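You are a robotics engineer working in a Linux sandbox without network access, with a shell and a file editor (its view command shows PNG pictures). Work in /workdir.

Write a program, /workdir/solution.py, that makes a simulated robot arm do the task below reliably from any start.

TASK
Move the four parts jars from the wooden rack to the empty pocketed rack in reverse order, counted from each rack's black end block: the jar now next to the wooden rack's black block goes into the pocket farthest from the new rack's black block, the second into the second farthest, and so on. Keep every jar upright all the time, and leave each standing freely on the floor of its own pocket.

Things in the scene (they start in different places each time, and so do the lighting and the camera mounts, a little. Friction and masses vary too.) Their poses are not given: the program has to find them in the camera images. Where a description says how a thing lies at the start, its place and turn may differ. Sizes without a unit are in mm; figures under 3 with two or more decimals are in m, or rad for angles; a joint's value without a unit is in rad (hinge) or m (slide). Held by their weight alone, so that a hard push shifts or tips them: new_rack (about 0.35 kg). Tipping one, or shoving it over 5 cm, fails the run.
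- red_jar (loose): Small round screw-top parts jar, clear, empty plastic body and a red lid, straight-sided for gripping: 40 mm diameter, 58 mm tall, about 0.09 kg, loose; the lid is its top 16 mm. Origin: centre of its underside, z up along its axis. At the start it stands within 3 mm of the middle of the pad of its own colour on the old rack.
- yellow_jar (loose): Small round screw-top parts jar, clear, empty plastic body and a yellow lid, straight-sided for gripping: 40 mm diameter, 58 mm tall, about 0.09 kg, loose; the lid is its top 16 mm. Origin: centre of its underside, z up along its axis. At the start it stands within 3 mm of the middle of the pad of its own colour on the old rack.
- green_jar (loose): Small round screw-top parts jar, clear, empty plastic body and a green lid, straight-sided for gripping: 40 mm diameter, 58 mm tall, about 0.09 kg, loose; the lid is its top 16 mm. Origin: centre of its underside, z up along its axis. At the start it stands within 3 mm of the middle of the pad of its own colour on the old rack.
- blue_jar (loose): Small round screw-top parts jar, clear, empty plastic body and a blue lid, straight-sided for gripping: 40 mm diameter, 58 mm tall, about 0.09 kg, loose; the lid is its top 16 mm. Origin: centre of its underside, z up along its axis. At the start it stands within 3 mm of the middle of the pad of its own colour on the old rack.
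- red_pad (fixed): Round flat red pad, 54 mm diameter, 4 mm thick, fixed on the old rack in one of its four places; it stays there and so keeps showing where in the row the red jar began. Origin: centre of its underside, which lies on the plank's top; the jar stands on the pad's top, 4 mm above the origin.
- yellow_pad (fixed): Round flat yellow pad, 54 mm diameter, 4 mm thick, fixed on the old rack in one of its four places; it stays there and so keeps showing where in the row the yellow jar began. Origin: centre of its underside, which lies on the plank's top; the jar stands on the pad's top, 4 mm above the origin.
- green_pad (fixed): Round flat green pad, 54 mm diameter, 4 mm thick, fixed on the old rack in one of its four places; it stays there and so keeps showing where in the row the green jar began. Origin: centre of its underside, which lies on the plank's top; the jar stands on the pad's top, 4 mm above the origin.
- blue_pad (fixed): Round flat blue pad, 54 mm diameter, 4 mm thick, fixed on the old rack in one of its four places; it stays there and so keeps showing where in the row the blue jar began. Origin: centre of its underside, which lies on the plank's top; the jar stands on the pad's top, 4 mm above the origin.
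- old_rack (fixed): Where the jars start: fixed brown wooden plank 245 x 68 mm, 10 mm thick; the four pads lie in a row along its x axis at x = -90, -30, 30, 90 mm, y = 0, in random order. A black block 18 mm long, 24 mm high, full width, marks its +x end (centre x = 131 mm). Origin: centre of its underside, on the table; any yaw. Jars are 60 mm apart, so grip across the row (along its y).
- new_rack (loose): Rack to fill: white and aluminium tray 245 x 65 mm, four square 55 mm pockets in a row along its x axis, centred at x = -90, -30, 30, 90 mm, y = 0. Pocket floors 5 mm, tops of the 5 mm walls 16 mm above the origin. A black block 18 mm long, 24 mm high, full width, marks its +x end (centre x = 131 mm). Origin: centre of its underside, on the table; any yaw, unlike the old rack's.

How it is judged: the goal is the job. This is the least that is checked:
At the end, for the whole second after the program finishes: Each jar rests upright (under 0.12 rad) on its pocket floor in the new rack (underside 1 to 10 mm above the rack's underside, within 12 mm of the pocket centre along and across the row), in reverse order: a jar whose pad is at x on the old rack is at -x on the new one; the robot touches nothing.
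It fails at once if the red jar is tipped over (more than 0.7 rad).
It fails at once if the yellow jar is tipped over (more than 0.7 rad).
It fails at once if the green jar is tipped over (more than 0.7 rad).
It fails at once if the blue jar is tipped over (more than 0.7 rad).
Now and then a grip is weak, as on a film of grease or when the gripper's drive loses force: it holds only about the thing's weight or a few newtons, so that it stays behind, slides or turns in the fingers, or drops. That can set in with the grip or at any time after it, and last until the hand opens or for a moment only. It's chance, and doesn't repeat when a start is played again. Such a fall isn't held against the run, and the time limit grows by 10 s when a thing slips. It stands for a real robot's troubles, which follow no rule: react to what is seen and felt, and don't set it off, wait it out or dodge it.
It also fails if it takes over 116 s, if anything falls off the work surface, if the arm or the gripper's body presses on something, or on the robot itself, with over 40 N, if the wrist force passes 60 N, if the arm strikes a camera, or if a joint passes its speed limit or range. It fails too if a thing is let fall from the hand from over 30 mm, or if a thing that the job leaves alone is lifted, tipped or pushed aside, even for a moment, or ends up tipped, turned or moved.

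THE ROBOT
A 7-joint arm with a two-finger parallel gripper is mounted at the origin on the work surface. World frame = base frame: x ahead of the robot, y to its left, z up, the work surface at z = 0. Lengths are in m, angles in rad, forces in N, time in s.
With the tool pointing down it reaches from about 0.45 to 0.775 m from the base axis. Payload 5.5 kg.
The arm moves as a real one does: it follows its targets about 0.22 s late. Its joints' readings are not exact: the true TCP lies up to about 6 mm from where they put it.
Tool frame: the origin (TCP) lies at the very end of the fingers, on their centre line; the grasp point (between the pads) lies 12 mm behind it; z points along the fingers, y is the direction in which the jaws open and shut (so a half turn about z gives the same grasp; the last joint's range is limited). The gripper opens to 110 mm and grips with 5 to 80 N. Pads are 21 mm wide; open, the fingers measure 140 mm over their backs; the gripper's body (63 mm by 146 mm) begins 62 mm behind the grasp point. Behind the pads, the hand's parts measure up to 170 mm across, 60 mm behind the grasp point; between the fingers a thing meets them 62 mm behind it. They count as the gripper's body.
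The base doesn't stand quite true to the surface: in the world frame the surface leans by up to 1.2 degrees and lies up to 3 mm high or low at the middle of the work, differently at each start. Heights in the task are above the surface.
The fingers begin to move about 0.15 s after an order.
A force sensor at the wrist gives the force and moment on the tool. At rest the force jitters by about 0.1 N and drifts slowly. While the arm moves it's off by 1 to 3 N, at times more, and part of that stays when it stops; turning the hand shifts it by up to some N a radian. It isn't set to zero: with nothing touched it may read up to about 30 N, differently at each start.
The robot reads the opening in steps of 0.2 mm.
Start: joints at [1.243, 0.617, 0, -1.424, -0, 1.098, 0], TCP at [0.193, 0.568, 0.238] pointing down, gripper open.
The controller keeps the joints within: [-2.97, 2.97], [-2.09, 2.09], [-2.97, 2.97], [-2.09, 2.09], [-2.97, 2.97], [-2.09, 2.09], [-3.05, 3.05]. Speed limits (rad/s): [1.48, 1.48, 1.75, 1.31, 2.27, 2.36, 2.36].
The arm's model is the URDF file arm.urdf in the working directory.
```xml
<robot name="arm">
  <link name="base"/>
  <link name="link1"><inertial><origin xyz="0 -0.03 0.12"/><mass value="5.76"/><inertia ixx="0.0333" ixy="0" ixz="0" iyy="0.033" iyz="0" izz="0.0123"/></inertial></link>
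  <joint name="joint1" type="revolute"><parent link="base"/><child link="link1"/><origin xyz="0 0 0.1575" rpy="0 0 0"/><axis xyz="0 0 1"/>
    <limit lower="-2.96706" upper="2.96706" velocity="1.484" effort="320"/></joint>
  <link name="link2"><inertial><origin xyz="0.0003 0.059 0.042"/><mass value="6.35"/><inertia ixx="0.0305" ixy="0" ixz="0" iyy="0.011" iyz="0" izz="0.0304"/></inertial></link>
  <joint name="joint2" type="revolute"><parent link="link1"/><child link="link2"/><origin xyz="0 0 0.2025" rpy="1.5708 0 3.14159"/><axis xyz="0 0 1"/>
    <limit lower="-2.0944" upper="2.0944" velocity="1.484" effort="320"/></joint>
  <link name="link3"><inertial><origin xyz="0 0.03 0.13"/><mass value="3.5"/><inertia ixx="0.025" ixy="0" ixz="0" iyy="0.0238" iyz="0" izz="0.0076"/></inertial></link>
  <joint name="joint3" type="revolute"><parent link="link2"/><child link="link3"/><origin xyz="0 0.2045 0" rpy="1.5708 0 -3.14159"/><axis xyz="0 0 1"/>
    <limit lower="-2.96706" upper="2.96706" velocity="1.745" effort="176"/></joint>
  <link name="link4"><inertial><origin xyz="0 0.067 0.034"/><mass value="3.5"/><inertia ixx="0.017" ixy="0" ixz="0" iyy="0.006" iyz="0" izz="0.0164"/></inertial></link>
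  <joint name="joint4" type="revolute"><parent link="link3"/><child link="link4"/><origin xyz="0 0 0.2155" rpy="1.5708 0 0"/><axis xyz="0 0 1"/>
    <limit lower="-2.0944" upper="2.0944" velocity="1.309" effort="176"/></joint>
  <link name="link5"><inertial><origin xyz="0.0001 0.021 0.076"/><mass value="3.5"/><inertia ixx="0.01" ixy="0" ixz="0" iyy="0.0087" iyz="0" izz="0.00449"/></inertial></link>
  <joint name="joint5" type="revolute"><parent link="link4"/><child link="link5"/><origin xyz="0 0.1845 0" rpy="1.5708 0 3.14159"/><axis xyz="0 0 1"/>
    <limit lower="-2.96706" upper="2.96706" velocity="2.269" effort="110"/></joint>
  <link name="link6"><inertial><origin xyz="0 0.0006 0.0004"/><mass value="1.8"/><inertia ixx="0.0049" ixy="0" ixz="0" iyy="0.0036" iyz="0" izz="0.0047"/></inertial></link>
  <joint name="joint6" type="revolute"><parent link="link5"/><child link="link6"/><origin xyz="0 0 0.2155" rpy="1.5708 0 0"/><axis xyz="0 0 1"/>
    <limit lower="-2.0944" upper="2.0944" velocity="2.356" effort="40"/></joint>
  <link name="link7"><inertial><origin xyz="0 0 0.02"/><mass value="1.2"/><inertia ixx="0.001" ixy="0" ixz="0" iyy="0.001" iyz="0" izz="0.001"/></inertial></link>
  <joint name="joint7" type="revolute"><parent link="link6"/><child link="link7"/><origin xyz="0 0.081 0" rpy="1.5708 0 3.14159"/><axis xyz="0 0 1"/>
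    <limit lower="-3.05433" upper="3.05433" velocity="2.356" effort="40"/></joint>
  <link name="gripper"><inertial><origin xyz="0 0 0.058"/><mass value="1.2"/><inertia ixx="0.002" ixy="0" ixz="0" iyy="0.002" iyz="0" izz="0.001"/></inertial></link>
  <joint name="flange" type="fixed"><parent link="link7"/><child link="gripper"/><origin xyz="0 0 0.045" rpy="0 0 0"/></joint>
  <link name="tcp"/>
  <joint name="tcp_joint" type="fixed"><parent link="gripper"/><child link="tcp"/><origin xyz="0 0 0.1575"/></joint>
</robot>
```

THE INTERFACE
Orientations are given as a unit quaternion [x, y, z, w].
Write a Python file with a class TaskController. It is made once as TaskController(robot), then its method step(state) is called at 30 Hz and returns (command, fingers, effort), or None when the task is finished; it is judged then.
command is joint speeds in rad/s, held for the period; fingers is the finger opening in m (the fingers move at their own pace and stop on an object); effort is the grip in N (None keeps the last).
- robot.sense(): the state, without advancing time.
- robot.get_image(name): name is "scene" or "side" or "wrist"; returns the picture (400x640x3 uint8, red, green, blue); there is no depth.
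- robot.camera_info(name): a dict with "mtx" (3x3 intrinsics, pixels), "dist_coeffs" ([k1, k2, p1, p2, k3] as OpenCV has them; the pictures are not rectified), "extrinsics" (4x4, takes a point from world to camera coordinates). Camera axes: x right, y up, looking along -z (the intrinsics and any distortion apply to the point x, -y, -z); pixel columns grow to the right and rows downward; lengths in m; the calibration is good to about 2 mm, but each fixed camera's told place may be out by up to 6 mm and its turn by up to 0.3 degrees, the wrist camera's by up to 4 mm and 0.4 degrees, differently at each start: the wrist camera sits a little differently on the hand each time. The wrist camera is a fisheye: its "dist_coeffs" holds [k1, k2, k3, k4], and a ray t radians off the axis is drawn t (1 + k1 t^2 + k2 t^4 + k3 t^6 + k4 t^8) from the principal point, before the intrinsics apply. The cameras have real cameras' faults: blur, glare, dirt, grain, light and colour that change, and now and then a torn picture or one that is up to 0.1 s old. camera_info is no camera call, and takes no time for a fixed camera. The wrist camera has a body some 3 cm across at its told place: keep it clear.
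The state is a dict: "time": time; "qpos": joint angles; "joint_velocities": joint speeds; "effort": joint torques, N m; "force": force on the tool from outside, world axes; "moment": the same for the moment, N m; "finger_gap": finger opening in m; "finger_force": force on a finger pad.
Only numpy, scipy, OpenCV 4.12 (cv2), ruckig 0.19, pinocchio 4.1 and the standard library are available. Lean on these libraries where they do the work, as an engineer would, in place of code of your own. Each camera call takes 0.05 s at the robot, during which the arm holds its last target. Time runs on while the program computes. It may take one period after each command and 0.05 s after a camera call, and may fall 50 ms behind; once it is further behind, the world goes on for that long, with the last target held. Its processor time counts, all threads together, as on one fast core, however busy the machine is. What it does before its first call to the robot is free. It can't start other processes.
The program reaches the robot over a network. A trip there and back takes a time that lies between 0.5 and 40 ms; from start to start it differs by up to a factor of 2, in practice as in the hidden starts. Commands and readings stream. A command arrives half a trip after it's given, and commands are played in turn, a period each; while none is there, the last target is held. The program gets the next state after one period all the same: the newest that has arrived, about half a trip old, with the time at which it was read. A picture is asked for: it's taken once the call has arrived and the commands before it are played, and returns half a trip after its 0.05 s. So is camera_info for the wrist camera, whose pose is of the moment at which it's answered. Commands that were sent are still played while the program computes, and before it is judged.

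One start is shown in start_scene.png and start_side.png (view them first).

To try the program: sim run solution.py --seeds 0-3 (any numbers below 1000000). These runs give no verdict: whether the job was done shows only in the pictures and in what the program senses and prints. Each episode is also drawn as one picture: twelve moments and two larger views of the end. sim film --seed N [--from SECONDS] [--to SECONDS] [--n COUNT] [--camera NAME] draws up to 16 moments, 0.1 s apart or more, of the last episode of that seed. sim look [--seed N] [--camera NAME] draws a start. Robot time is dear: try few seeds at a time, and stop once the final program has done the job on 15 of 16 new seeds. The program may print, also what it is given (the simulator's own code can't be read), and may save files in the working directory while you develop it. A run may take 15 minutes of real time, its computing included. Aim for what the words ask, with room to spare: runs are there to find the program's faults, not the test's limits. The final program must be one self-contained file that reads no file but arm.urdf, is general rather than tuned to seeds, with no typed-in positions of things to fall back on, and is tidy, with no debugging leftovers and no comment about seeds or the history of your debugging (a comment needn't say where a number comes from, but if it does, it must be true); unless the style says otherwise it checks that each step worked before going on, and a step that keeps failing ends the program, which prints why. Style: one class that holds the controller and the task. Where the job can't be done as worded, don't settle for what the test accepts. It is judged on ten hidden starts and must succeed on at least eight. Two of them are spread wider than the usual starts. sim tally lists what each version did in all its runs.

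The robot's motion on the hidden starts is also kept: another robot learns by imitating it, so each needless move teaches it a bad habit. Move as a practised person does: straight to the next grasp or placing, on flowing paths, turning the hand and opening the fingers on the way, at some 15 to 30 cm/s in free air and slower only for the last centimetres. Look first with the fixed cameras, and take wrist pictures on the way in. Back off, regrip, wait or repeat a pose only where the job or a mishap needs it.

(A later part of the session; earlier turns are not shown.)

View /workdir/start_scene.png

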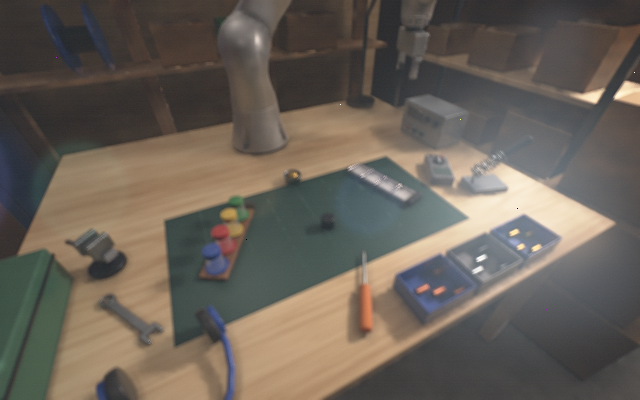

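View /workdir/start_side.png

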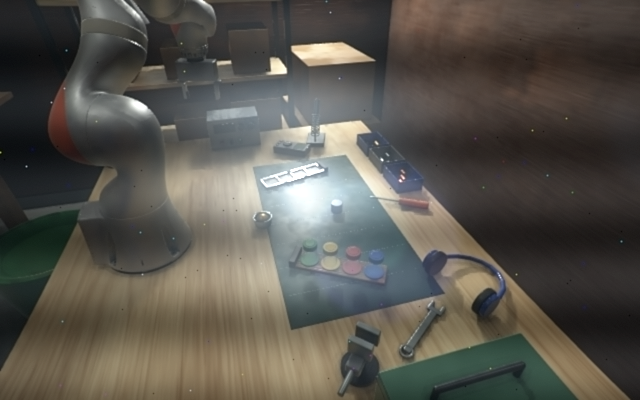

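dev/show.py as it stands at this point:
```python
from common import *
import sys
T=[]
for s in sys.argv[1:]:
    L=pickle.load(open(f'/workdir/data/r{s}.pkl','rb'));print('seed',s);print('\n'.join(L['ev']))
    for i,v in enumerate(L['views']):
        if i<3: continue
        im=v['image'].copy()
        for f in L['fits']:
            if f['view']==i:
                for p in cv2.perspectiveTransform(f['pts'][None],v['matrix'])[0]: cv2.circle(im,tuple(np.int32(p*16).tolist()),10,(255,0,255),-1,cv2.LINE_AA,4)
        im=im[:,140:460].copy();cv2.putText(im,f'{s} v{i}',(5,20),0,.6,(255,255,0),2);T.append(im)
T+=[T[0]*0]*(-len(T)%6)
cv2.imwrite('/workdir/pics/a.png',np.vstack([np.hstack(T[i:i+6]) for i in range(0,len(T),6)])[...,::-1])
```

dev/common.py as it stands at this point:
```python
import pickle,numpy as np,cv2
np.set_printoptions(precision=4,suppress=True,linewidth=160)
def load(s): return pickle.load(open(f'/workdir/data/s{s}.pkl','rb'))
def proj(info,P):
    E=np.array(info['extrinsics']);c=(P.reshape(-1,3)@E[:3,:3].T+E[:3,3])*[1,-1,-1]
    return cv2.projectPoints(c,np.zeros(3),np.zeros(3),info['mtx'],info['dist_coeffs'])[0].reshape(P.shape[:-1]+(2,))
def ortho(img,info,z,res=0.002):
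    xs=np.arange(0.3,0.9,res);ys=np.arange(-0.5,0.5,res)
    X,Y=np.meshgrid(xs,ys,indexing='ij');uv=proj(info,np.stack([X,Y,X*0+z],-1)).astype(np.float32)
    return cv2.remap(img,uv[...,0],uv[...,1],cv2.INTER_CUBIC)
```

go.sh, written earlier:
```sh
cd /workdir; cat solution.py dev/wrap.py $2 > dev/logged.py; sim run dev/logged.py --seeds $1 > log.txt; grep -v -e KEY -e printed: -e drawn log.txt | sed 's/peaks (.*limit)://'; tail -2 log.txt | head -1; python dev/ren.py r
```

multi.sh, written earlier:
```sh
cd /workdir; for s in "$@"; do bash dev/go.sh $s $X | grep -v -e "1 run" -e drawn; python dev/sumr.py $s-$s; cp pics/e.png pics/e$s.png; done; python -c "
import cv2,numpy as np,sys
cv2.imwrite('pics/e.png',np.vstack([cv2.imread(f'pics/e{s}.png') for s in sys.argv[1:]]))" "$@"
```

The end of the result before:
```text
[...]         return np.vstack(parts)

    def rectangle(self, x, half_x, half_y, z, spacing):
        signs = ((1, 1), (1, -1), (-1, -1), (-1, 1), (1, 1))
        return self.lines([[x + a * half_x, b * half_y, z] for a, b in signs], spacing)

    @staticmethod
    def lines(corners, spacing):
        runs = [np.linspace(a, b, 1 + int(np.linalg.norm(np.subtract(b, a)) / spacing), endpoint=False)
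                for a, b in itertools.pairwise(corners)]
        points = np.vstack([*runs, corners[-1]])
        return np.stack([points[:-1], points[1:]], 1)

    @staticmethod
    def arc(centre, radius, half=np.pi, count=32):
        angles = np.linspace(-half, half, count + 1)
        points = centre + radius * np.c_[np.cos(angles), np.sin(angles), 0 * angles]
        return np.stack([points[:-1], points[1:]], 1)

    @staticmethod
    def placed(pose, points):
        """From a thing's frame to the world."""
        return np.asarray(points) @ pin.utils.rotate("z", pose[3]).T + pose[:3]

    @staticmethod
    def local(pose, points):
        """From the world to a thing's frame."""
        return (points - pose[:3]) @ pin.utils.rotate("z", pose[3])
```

```bash
cd /workdir && cat dev/logged.py dev/wrap.py dev/t6.py dev/blk3.py dev/go.sh| head -220; bash dev/multi.sh 1005; cd dev; python show.py 1005
```

```text
"""Move four jars from the wooden rack into the pocketed rack in reverse order.

The fixed cameras find both racks roughly. Wrist pictures taken on the way in fix each jar
and pocket by fitting their known outlines to the picture's edges. The task is a generator
that yields once per control period while Ruckig steers the hand to the latest target.

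The pose of a thing is [x, y, z, yaw]. The hand is placed by its grasp point, its heading
(the horizontal direction from the fingers to the wrist camera) and its pitch about the jaw
axis. The pitch stays the same from grasp to release, which keeps the jar upright.
"""
import itertools
from collections import deque
from types import SimpleNamespace

import cv2
import numpy as np
import pinocchio as pin
import ruckig

PERIOD = 1 / 30
UP = np.array([0.0, 0.0, 1.0])

# The things
HUES = {"red": 0, "yellow": 52, "green": 135, "blue": 222}  # degrees
SLOTS = np.array([-0.09, -0.03, 0.03, 0.09])
JAR_RADIUS, JAR_HEIGHT, LID_HEIGHT = 0.020, 0.058, 0.016
LID_RIM, LID_RING = 0.0197, 0.0141  # radii of the edges seen on a lid
RACK_END, BLOCK_END, BLOCK_TOP = 0.1225, 0.140, 0.024
PLANK_HALF, PLANK_TOP, PAD_TOP, PAD_RADIUS = 0.034, 0.010, 0.014, 0.027
TRAY_HALF, WALL_TOP, POCKET_FLOOR, POCKET_HALF = 0.0325, 0.016, 0.005, 0.0275

# The robot
SHOULDER, ARM_LENGTH = np.array([0.0, 0.0, 0.36]), 0.82
WRIST_REACH = (0.428, 0.79)  # comfortable distances from shoulder to wrist centre
WRIST_TO_GRASP, GRASP_TO_TCP = 0.2715, 0.012
FINGER_PAD = (0.0105, 0.003, 0.026)  # half width, thickness, length
# Points on the fingers, the gripper's body and the wrist camera, about the grasp point in tool axes
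FINGERS = np.array([[0, y, z] for y in (-0.04, 0.04) for z in (0, -0.03)])
HAND_BODY = np.array([[x, y, -0.06] for x in (-0.032, 0.032) for y in np.linspace(-0.08, 0.08, 5)]
                     + [[-0.095, -0.01, -0.12]])
MOVING_JOINTS = [0, 1, 3, 4, 5, 6]  # joint 3 rests, so the elbow stays up
PICTURE_AGE = 0.05

# The handling
GRASP_HEIGHT = 0.040  # above the jar's underside
CARRY_GRIP, LIGHT_GRIP, TOUCH_FORCE = 20.0, 8.0, 4.0
OPENING, WIDE_OPENING = 0.066, 0.11
RETURN_HEIGHT, CARRY_HEIGHT, SURVEY_HEIGHT, SEARCH_HEIGHT = 0.115, 0.135, 0.16, 0.22  # of the grasp point
SWEEP_SPEED, LIFT_SPEED, WARY_SPEED, CREEP_SPEED = 0.26, 0.22, 0.06, 0.015
TURN_SPEED, PITCH_SPEED = 1.6, 0.6
TRIES = 5

# The seeing
CELL, MARGIN = 0.004, 36  # the table map's cell, and its border in cells
GOOD_FIT, CLEAR_FIT = 0.22, 0.42
LIKELY, CERTAIN = 0.3, 0.8  # weights of evidence for which end of a rack has the block


class TaskController:
    def __init__(self, robot):
        cv2.setNumThreads(1)
        self.robot = robot
        self.model = pin.buildModelFromUrdf("arm.urdf")
        self.data = self.model.createData()
        self.tcp = self.model.getFrameId("tcp")
        x, y = np.meshgrid(np.arange(0.16, 0.94, CELL), np.arange(-0.64, 0.64, CELL), indexing="ij")
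        self.table = np.dstack([x, y, 0 * x])
        self.forces = deque(maxlen=15)
        self.opening, self.grip = OPENING, CARRY_GRIP
        self.script = self.run()

    def step(self, state):
        self.state = state
        self.forces.append(state["force"][2])
        try:
            next(self.script)
        except StopIteration:
            return None
        except RuntimeError as reason:
            print(f"Stopped: {reason}")
            return None
        return self.joint_speeds(), self.opening, self.grip

    # ------------------------------------------------------------------ the task

    def run(self):
        self.start_motion()
        self.calibrate_wrist_camera()
        self.survey()
        for jar in self.working_order():
            yield from self.transfer(jar)
        yield from self.rise_to(self.level() + RETURN_HEIGHT)
        print("All four jars stand in their pockets.")

    def transfer(self, jar):
        """Bring one jar to its pocket, fetching it again if it slips away."""
        for _ in range(TRIES):
            if (yield from self.pick(jar)) and (yield from self.while_holding(self.place(jar))):
                if (yield from self.release(jar)):
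                    return
            print(f"The {jar.name} jar is not where it should be; looking for it.")
            yield from self.find_again(jar)
            if self.lying(jar.axis):
                yield from self.stand_up(jar)
            if self.in_pocket(jar):
                return
        raise RuntimeError(f"the {jar.name} jar is not in its pocket after {TRIES} tries")

    def pick(self, jar):
        """Go to the jar, correct the aim on the way down and grip. Tells whether it is held."""
        yield from self.reach_for(jar)
        if self.in_doubt(self.old):
            yield from self.compare_ends(self.old, self.see_jar, jar, SURVEY_HEIGHT)
            yield from self.reach_for(jar)
        self.old.settled = True
        self.aim_height(self.goal[2])
        yield from self.move_until(lambda: self.at_goal() or self.touching(2 * TOUCH_FORCE))
        if not self.at_goal():
            return False
        jar.in_hand, jar.pitch = self.planned()[1].T @ (jar.base - self.goal), self.sweep.now.target_position[3]
        jar.on_pad = False
        return (yield from self.take_hold())

    def reach_for(self, jar):
        """Bring the open hand to just above its grasp of the jar."""
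        plan = self.plan(jar)
        if plan is None:
            raise RuntimeError(f"no grasp of the {jar.name} jar reaches its pocket")
        skew = plan.heading - self.old.pose[3]

        def target():
            return jar.base + jar.axis * GRASP_HEIGHT, self.old.pose[3] + skew, plan.pitch

        above, cruise = (0.012, RETURN_HEIGHT) if self.old.seen else (0.047, SURVEY_HEIGHT)
        yield from self.travel(*target(), above, cruise, OPENING)
        yield from self.home_in(self.old, self.see_jar, jar, target)

    def take_hold(self):
        """Grip and start to lift, but set down and grip anew if the grip feels weak.

        The lift is only called off so early that a sliding jar cannot leave the fingers.
        """
        height = self.goal[2]
        for _ in range(TRIES):
            self.opening, self.grip = 0.0, CARRY_GRIP
            if (yield from self.wait_for(self.firm, 0.6)):
                self.aim_height(self.level() + CARRY_HEIGHT)
                while self.firm() and self.planned()[0][2] < height + 0.025:
                    yield
            if self.firm() or not self.holding():
                return self.holding()
            print("The grip is weak; gripping again.")
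            self.grip = LIGHT_GRIP
            self.arrest_lift()
            self.aim_height(height)
            yield from itertools.repeat(None, 10)
            yield from self.move_until(self.at_goal)
            yield from self.let_go()
        raise RuntimeError("the grip stays weak")

    def place(self, jar):
        """Carry the jar over its pocket and lower it until it rests on the floor."""
        _, _, turn, pitch = self.sweep.now.current_position
        ways = [(cost + abs(way - turn), heading) for heading, way, cost in self.placings(jar, pitch, slack=0.008)]
        if not ways:
            raise RuntimeError(f"the {jar.name} jar's pocket is out of reach")
        skew = min(ways)[1] - self.new.pose[3]

        def target():
            heading = self.new.pose[3] + skew
            return self.pocket(jar) - self.tool_rotation(heading, jar.pitch) @ jar.in_hand, heading, jar.pitch

        yield from self.travel(*target(), 0.035, CARRY_HEIGHT, 0.0)
        for _ in range(TRIES):
            yield from self.home_in(self.new, self.see_pocket, jar, target)
            if self.in_doubt(self.new):
                yield from self.compare_ends(self.new, self.see_pocket, jar, CARRY_HEIGHT)
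                yield from self.travel(*target(), 0.035, CARRY_HEIGHT, 0.0)
                continue
            self.new.settled = True
            if (yield from self.touch_down(self.goal[2])):
                return
            print(f"The {jar.name} jar met something above the pocket floor; trying again.")
            yield from self.rise_to(self.goal[2] + 0.05)
        raise RuntimeError(f"the {jar.name} jar does not go into its pocket")

    def touch_down(self, height):
        """Lower the hand until the jar bears on something. Tells whether that is at the given height.

        The grip is eased on the way, so that the fingers slide on the jar rather than press it down.
        """
        self.aim_height(height + 0.002, end_speed=-CREEP_SPEED)
        while not self.touching(TOUCH_FORCE) and self.grasp_point()[2] > height - 0.007:
            to_go = self.planned()[0][2] - height
            if to_go < 0.008:
                self.grip = LIGHT_GRIP
            if to_go < 0.003:
                self.aim_height(height - 0.01, speed=CREEP_SPEED)
            yield
        reached = self.grasp_point()[2]
        self.aim_height(reached)
        return reached < height + 0.007

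    def release(self, jar):
        """Let go. Tells whether the jar stands in its pocket: by sight, or in glare by the touch felt."""
        felt = self.touching(TOUCH_FORCE)
        yield from self.let_go()
        jar.base, jar.axis = self.pocket(jar), UP
        return self.in_pocket(jar) if self.see_lid(self.wrist_view(), jar, 0.008, 0.003) else felt

    def let_go(self):
        self.opening = OPENING
        if not (yield from self.wait_for(lambda: self.state["finger_gap"] > 2 * JAR_RADIUS + 0.005, 2.0)):
            raise RuntimeError("the fingers do not open")

    def find_again(self, jar):
        """Look down on the place where the jar left the hand, from higher up if need be."""
        _, bearing, turn, _ = self.sweep.now.current_position
        spot, pitch = self.grasp_point(), self.sweep.now.target_position[3]
        if self.planned()[0][2] < spot[2] - 0.001:
seed 1005: ran (29.05 s, 0.12 s of it while the program computed)
   {'wrist_N': 15.34, 'joint_speed': 0.36}
    All four jars stand in their pockets.
1005 views 17 survey ['0.34'] ['0.51'] blk 0.04 0.04 | minfit rack 0.60 lid 0.39 hand 0.41 | touch -0.5 -0.6 -1.7 -0.8 | lean {'0.00', '-0.00'} pitch ['0.', '0.', '0.', '0.']
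seed 1005
0.00 v0 calibrate_wrist_camera 168 [-1.7 -1.8 -2.5  0. ] [-1.7 -1.8 -2.5  0. ] 0.62
0.00 survey 0.34 0.51 ['yellow', 'blue', 'red', 'green']
0.00 pick yellow
3.32 v3 see_rack 105 [566.2 117.7  -1.4 841.2] [  1.2  -3.   -3.  -17.2] 0.66
3.32 v3 see_block 51 [566.4 117.7  -1.4 841.2] [0.1 0.1 0.  0. ] 0.04
3.32 v3 see_lid [507.8  50.8  12.6] [1.6 0.2 0. ] 0.43
3.62 v4 see_rack 100 [566.4 119.6  -2.  848.2] [ 0.2  2.  -0.5  7. ] 0.68
3.62 v4 see_block 51 [566.3 119.4  -2.  848.2] [-0.1 -0.2  0.   0. ] 0.04
3.62 v4 see_lid [508.2  52.1  12. ] [1.3 0.  0. ] 0.46
5.18 picked True [42.7  0. ] 0.0397 19.9
6.32 v5 leaning [530.6 -94.6  94.9] [-0.1  0.2  0. ] 0.43
6.32 v5 see_rack 186 [ 619.5 -113.6   -1.6  -53.4] [ -1.1  -3.7  -2.  -41.7] 0.65
6.32 inhand [ 0.1  0.2 40. ] -0.00 inf -0.99 0.51
6.55 v6 leaning [ 530.5 -106.7   88.6] [-0.1  0.2  0.2] 0.41
6.55 v6 see_rack 186 [ 619.2 -111.3   -3.3  -44. ] [-0.3  2.2 -1.7  9.4] 0.68
6.55 inhand [ 0.1  0.2 39.8] 0.00 2.2 -0.99 0.51
7.72 touch True -0.5
7.92 v7 see_lid [ 528.8 -107.6    0.4] [-0.5 -0.3 -1.3] 0.39
7.92 pick blue
9.88 v8 see_rack 138 [565.8 120.4  -0.5 852.3] [-0.6  0.7  1.4  4.1] 0.66
9.88 v8 see_lid [545.9  98.5  13.5] [-0.2  0.7  0. ] 0.50
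11.05 picked True [38.6  0. ] 0.0397 20.0
12.58 v9 leaning [ 587.8 -107.9   74.4] [-1.7  0.1 -1.5] 0.48
12.58 v9 see_rack 172 [ 619.4 -110.3   -3.8  -45.5] [ 0.2  1.1 -0.5 -1.6] 0.62
12.58 inhand [ 1.7  0.1 41.5] -0.00 1.2 -0.99 0.51
13.58 touch True -0.6
13.78 v10 see_lid [ 589.4 -108.9   -0.2] [-0.1 -0.  -1.4] 0.46
13.78 pick red
15.92 v11 see_rack 127 [565.4 120.6   0.7 853.5] [-0.5  0.3  1.2  1.2] 0.66
15.92 v11 see_lid [585.6 142.3  14.7] [ 0.5 -0.9  0. ] 0.54
17.07 picked True [35.2  0. ] 0.0397 20.0
18.77 v12 leaning [ 648.4 -109.5   76.1] [-1.2 -0.  -2.2] 0.45
18.77 v12 see_rack 191 [ 619.4 -109.    -3.   -44. ] [0.  1.3 0.8 1.5] 0.63
18.77 inhand [ 1.2 -0.  42.2] -0.00 1.6 -0.99 0.51
19.87 touch True -1.7
20.07 v13 see_lid [ 649.8 -110.3    0.6] [ 0.4  0.  -1.4] 0.46
20.07 pick green
22.36 v14 see_rack 95 [563.9 119.7   0.2 853.5] [-1.5 -0.9 -0.5  0. ] 0.60
22.36 v14 see_lid [623.2 188.3  14.2] [0.2 0.8 0. ] 0.53
23.55 picked True [32.1  0. ] 0.0397 20.0
25.42 v15 leaning [ 708.8 -110.4   76.9] [-0.6  0.1 -0.9] 0.43
25.42 v15 see_rack 124 [ 618.7 -108.    -3.8  -42. ] [-0.7  1.  -0.8  2. ] 0.62
25.42 inhand [ 0.7  0.1 40.9] -0.00 1.6 -0.99 0.51
26.44 touch True -0.8
26.64 v16 see_lid [ 709.  -111.9    0.6] [ 0.3 -0.2 -0.6] 0.47
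```

```bash
cd /workdir && cat dev/blk3.py dev/t6.py dev/blkd.py; cd dev; python - <<P
from common import *
L=pickle.load(open('/workdir/data/r1005.pkl','rb'))
V=L['views']
im=np.vstack([np.hstack([V[1]['image'],V[2]['image']]),np.hstack([V[3]['image'],V[5]['image']])])
cv2.imwrite('/workdir/pics/b.png',im[...,::-1])
P
```

View /workdir/pics/b.png

```text
from blkd import *
def feats(v,p,e,h,gap=.003):
    def col(x,y): return c.sample(v,c.placed(p,np.dstack(np.meshgrid(e*np.linspace(*x,14),np.linspace(*y,14),.023)))).mean((0,1))+1
    R=[]
    for sd in(-1,1):
        x,y=BLOCK_END-np.array([.009,.001]),sd*(h-np.array([.011,.001]));b=gap+np.array([0,.007]);i=col(x,y)
        for o in(col(x,sd*(h+b)),col(BLOCK_END+b,y)):
            to=o/o.mean()-1;ti=i/i.mean()-1;n=np.linalg.norm(to);R.append([(to-ti)@to/(n*n+.005)*i.mean()/(i.mean()+8),np.log((o[1]+10)/(i[1]+10))])
    R=np.sort(np.array(R),0)
    o=c.lines([[e*x,y*h,BLOCK_TOP] for x,y in((RACK_END+.003,-1),(BLOCK_END,-1),(BLOCK_END,1),(RACK_END+.003,1))],.002)
    return [c.align(v,o,p,[.001,.001,0,0])[1],np.clip(R[0,0],-.3,.7),np.clip(R[1,0],-.3,.7),np.clip(R[0,1],-.3,.7),1]
F=np.array([feats(v,p,e,[PLANK_HALF,TRAY_HALF][k]) for s,k,i,v,p,e,y in D]);Y=np.array([d[-1] for d in D])*2-1
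from scipy.optimize import minimize
for use in([0,1,4],[0,1,2,3,4]):
    X=F[:,use]*Y[:,None];w=minimize(lambda w:np.log1p(np.exp(-X@w)).sum()+.003*w[:-1]@w[:-1],np.ones(len(use))).x;print(w)
    for i in np.argsort(X@w)[:14]: print('  ',D[i][0],D[i][2],Y[i],'%.1f'%(X[i]@w),F[i,:4].round(2))
from blk import *
class Rb:
    def __init__(s,d): s.d=d;s.i=0
    def get_image(s,n): s.i+=1;return s.d[n][s.i%2]
    def camera_info(s,n): return s.d[n+'_info']
R=[]
for s in range(30):
    c.robot=Rb(load(s));c.survey()
    for k,r in enumerate((c.old,c.new)): R.append((round(float(r.block*(1 if lab[s][k]=='+' else -1)),2),s,k))
print(sorted(R)[:10],np.median([r[0] for r in R]))
R=[];c.jars=[]
for s,k,i,v,p,e,y in samples(range(14)):
    r=SimpleNamespace(half=[PLANK_HALF,TRAY_HALF][k],block=0);c.see_block(v,r,p,e);R.append((round(float(r.block*e*(1 if y else -1)),2),s,i,bool(y)))
print(sorted(R)[:10])
from blk import *
D=[]
for s in [*range(14),18,22,28,29]:
    L=run(s);seen=set()
    for _,k,i,v,p,e,y in samples([s]): D.append((s,k,i,v,p,e,y));seen.add((i,e))
    for f in L['fits']:
        if f['who']=='see_block':
            p=f['start'];e=int(np.sign(c.local(p,f['pts'][0])[0]));k=int(np.argmin([np.linalg.norm(p[:2]-q[:2]) for q,_ in L['racks']]))
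            if (f['view'],e) not in seen: D.append((s,k,f['view'],view(L,f['view']),p,e,e==(1 if lab[s][k]=='+' else -1)))
```

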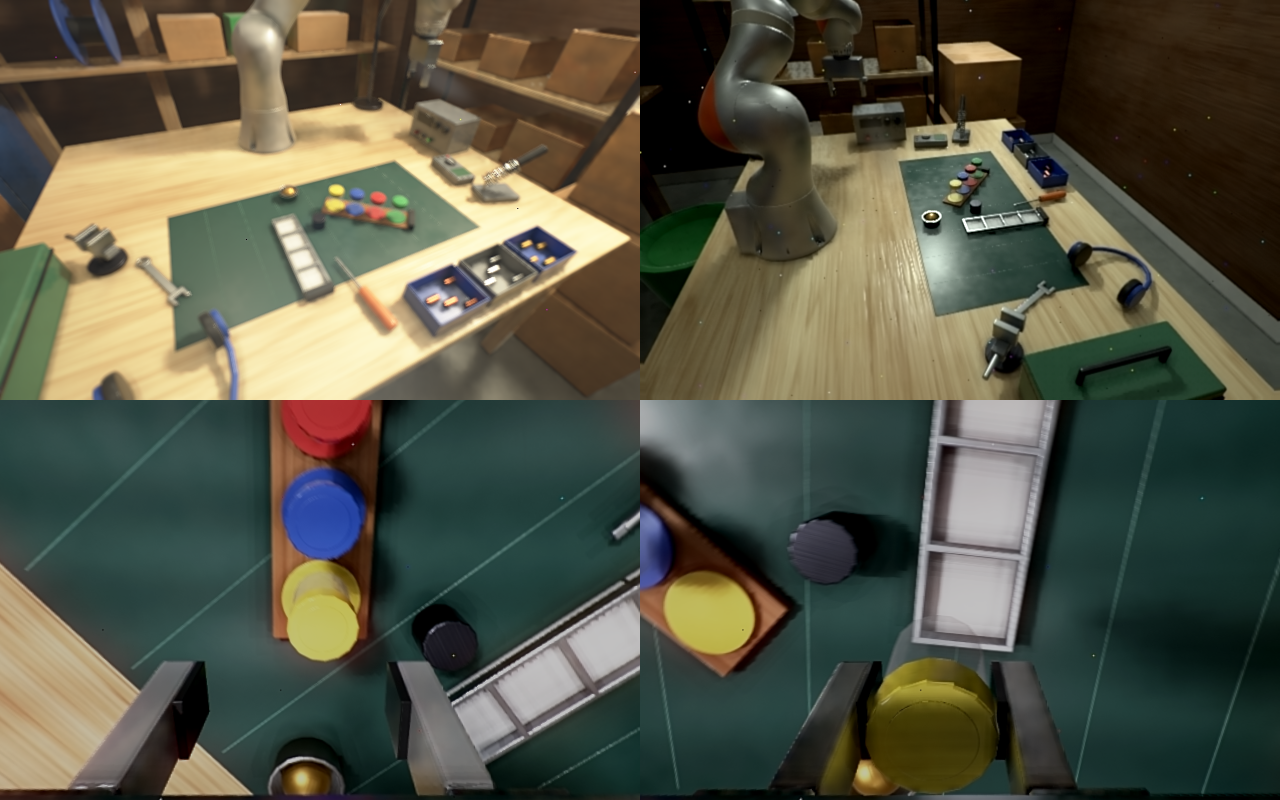

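```bash
cd /workdir/dev && cat blk.py common.py; ls ../data | grep '^r' | tr '\n' ' '; python - <<P
from blk import *
L=run(1005)
for f in L['fits']:
    if f['who']=='see_block':
        v=view(L,f['view']);p=f['start']
        print(c.block_contrast(v,SimpleNamespace(half=PLANK_HALF),p,-1,.003).round(2))
        for sd in(-1,1):
            xs,ys=np.meshgrid(-np.linspace(.131,.139,5),sd*np.linspace(.023,.033,5))
            print(c.sample(v,c.placed(p,np.dstack([xs,ys,0*xs+.023]))).astype(int).tolist())
P
python blk3.py
```

```text
from off import *
import glob
lab='-+ +- -- +- -- -- -- -+ +- ++ -+ -- -- -- ++ -- -+ -+ -+ -+ ++ -- ++ -- +- -+ +- -- -+ --'.split()
def samples(seeds,first=False):
  for s in seeds:
    L=run(s)
    for f in L['fits']:
        if f['who']=='see_rack' and f['span'][2]>0:
            k=int(np.argmin([np.linalg.norm(f['pose'][:2]-p[:2]) for p,_ in L['racks']]));v=None
            for e in(-1,1):
                eye=c.local(f['pose'],L['views'][f['view']]['pose'][:3,3])
                if e*eye[0]>.09 or (k==0 and f['view']<=4 and abs(eye[0])<.03 and e*c.local(f['pose'],L['views'][f['view']]['pose'][:3,3]-.2*L['views'][f['view']]['pose'][:3,2])[0]>0):
                    tr=(1 if lab[s][k]=='+' else -1) if s<30 else np.sign(L['racks'][k][1])
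                    v=view(L,f['view'])
                    if c.project(v,c.placed(f['pose'],[e*.15,0,.024]))[1]>3: yield s,k,f['view'],v,f['pose'],e,e==tr
if __name__=='__main__':
  T={0:[],1:[]}
  for s,k,i,v,p,e,y in samples(range(14)):
    X,Y=np.meshgrid(np.arange(.16,.105,-.0006),np.arange(-.048,.048,.0006),indexing='ij')
    im=c.sample(v,c.placed(p,np.dstack([e*X,Y,X*0+.024]))).astype(np.uint8);cv2.putText(im,f'{s} {i}',(2,10),0,.4,(255,255,0));T[y].append(im)
  A=[]
  for y in(0,1): A+=T[y]+[T[y][0]*0]*(-len(T[y])%10)
  cv2.imwrite('pics/a.png',np.vstack([np.hstack(A[i:i+10]) for i in range(0,len(A),10)])[...,::-1])
import pickle,numpy as np,cv2
np.set_printoptions(precision=4,suppress=True,linewidth=160)
def load(s): return pickle.load(open(f'/workdir/data/s{s}.pkl','rb'))
def proj(info,P):
    E=np.array(info['extrinsics']);c=(P.reshape(-1,3)@E[:3,:3].T+E[:3,3])*[1,-1,-1]
    return cv2.projectPoints(c,np.zeros(3),np.zeros(3),info['mtx'],info['dist_coeffs'])[0].reshape(P.shape[:-1]+(2,))
def ortho(img,info,z,res=0.002):
    xs=np.arange(0.3,0.9,res);ys=np.arange(-0.5,0.5,res)
    X,Y=np.meshgrid(xs,ys,indexing='ij');uv=proj(info,np.stack([X,Y,X*0+z],-1)).astype(np.float32)
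    return cv2.remap(img,uv[...,0],uv[...,1],cv2.INTER_CUBIC)
r0.pkl r1.pkl r10.pkl r1005.pkl r11.pkl r12.pkl r13.pkl r16.pkl r18.pkl r2.pkl r21.pkl r22.pkl r26.pkl r28.pkl r29.pkl r3.pkl r4.pkl r5.pkl r6.pkl r7.pkl r8.pkl r9.pkl [[ 0.7  -0.12]
 [ 0.7   0.25]
 [ 0.3   0.02]
 [ 0.36 -0.12]]
[[[60, 45, 42], [46, 34, 31], [41, 31, 27], [39, 32, 31], [38, 36, 33]], [[45, 31, 28], [39, 27, 24], [38, 28, 25], [35, 30, 28], [33, 32, 30]], [[38, 26, 23], [36, 26, 23], [34, 27, 24], [31, 28, 25], [30, 29, 26]], [[35, 26, 24], [32, 26, 23], [31, 27, 24], [28, 27, 25], [27, 28, 26]], [[32, 27, 24], [30, 26, 23], [28, 27, 24], [25, 27, 24], [24, 27, 25]]]
[[[76, 80, 77], [73, 80, 76], [70, 80, 76], [67, 79, 75], [64, 77, 74]], [[74, 81, 78], [71, 80, 77], [68, 80, 77], [66, 79, 76], [63, 77, 74]], [[72, 83, 80], [69, 81, 78], [67, 81, 77], [65, 80, 76], [62, 79, 75]], [[70, 83, 81], [67, 82, 79], [66, 82, 79], [64, 81, 78], [62, 80, 76]], [[71, 86, 83], [68, 85, 82], [66, 83, 81], [63, 82, 79], [62, 81, 78]]]
[[ 0.7  -0.14]
 [ 0.7   0.43]
 [ 0.4   0.  ]
 [ 0.41  0.02]]
[[[32, 19, 17], [49, 41, 38], [31, 23, 20], [32, 27, 24], [32, 31, 29]], [[46, 38, 35], [27, 18, 15], [28, 21, 19], [27, 24, 21], [27, 27, 24]], [[24, 16, 14], [25, 18, 16], [25, 20, 18], [24, 21, 19], [23, 24, 22]], [[23, 17, 15], [21, 17, 16], [21, 20, 18], [21, 22, 20], [20, 24, 21]], [[20, 18, 16], [19, 19, 17], [18, 20, 18], [18, 22, 19], [17, 23, 20]]]
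[[[68, 70, 67], [67, 71, 68], [66, 72, 69], [64, 72, 69], [63, 74, 71]], [[66, 70, 67], [65, 70, 67], [64, 72, 69], [63, 73, 70], [61, 74, 71]], [[65, 71, 69], [62, 71, 68], [63, 72, 70], [61, 73, 70], [59, 73, 70]], [[62, 72, 69], [61, 72, 69], [61, 73, 70], [61, 74, 71], [59, 75, 72]], [[62, 73, 70], [60, 73, 70], [61, 75, 72], [60, 76, 73], [58, 76, 73]]]
[13.6613 16.0765 -4.1367]
   28 3 1 -0.9 [0.2  0.03 0.08 0.06]
   18 4 -1 1.6 [ 0.19 -0.    0.02  0.12]
   18 3 -1 1.6 [0.11 0.06 0.07 0.13]
   9 15 -1 1.6 [ 0.42 -0.2  -0.14  0.09]
   1 13 1 2.3 [ 0.52 -0.04 -0.   -0.27]
   22 4 -1 2.3 [ 0.13  0.    0.   -0.02]
   22 3 -1 2.9 [ 0.1  -0.01 -0.   -0.01]
   1 12 -1 3.0 [0.07 0.01 0.01 0.07]
   0 4 1 3.1 [ 0.56 -0.02 -0.01  0.41]
   28 4 1 3.3 [0.2  0.3  0.31 0.05]
   7 4 -1 3.7 [ 0.12 -0.08 -0.03  0.05]
   11 5 -1 3.9 [ 0.08 -0.05 -0.04  0.06]
   7 3 -1 4.0 [ 0.11 -0.09 -0.05  0.05]
   13 4 -1 4.2 [ 0.09 -0.08  0.    0.01]
[14.069   9.6863 10.7601 -0.2776 -4.5263]
   28 3 1 -0.6 [0.2  0.03 0.08 0.06]
   18 3 -1 1.6 [0.11 0.06 0.07 0.13]
   18 4 -1 1.7 [ 0.19 -0.    0.02  0.12]
   9 15 -1 2.1 [ 0.42 -0.2  -0.14  0.09]
   1 13 1 2.4 [ 0.52 -0.04 -0.   -0.27]
   22 4 -1 2.6 [ 0.13  0.    0.   -0.02]
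   0 4 1 2.8 [ 0.56 -0.02 -0.01  0.41]
   22 3 -1 3.2 [ 0.1  -0.01 -0.   -0.01]
   1 12 -1 3.4 [0.07 0.01 0.01 0.07]
   12 10 -1 3.4 [ 0.03 -0.04  0.1  -0.16]
   7 4 -1 3.9 [ 0.12 -0.08 -0.03  0.05]
   13 4 -1 4.0 [ 0.09 -0.08  0.    0.01]
   8 3 -1 4.1 [ 0.14 -0.14 -0.02  0.03]
   7 3 -1 4.3 [ 0.11 -0.09 -0.05  0.05]
```

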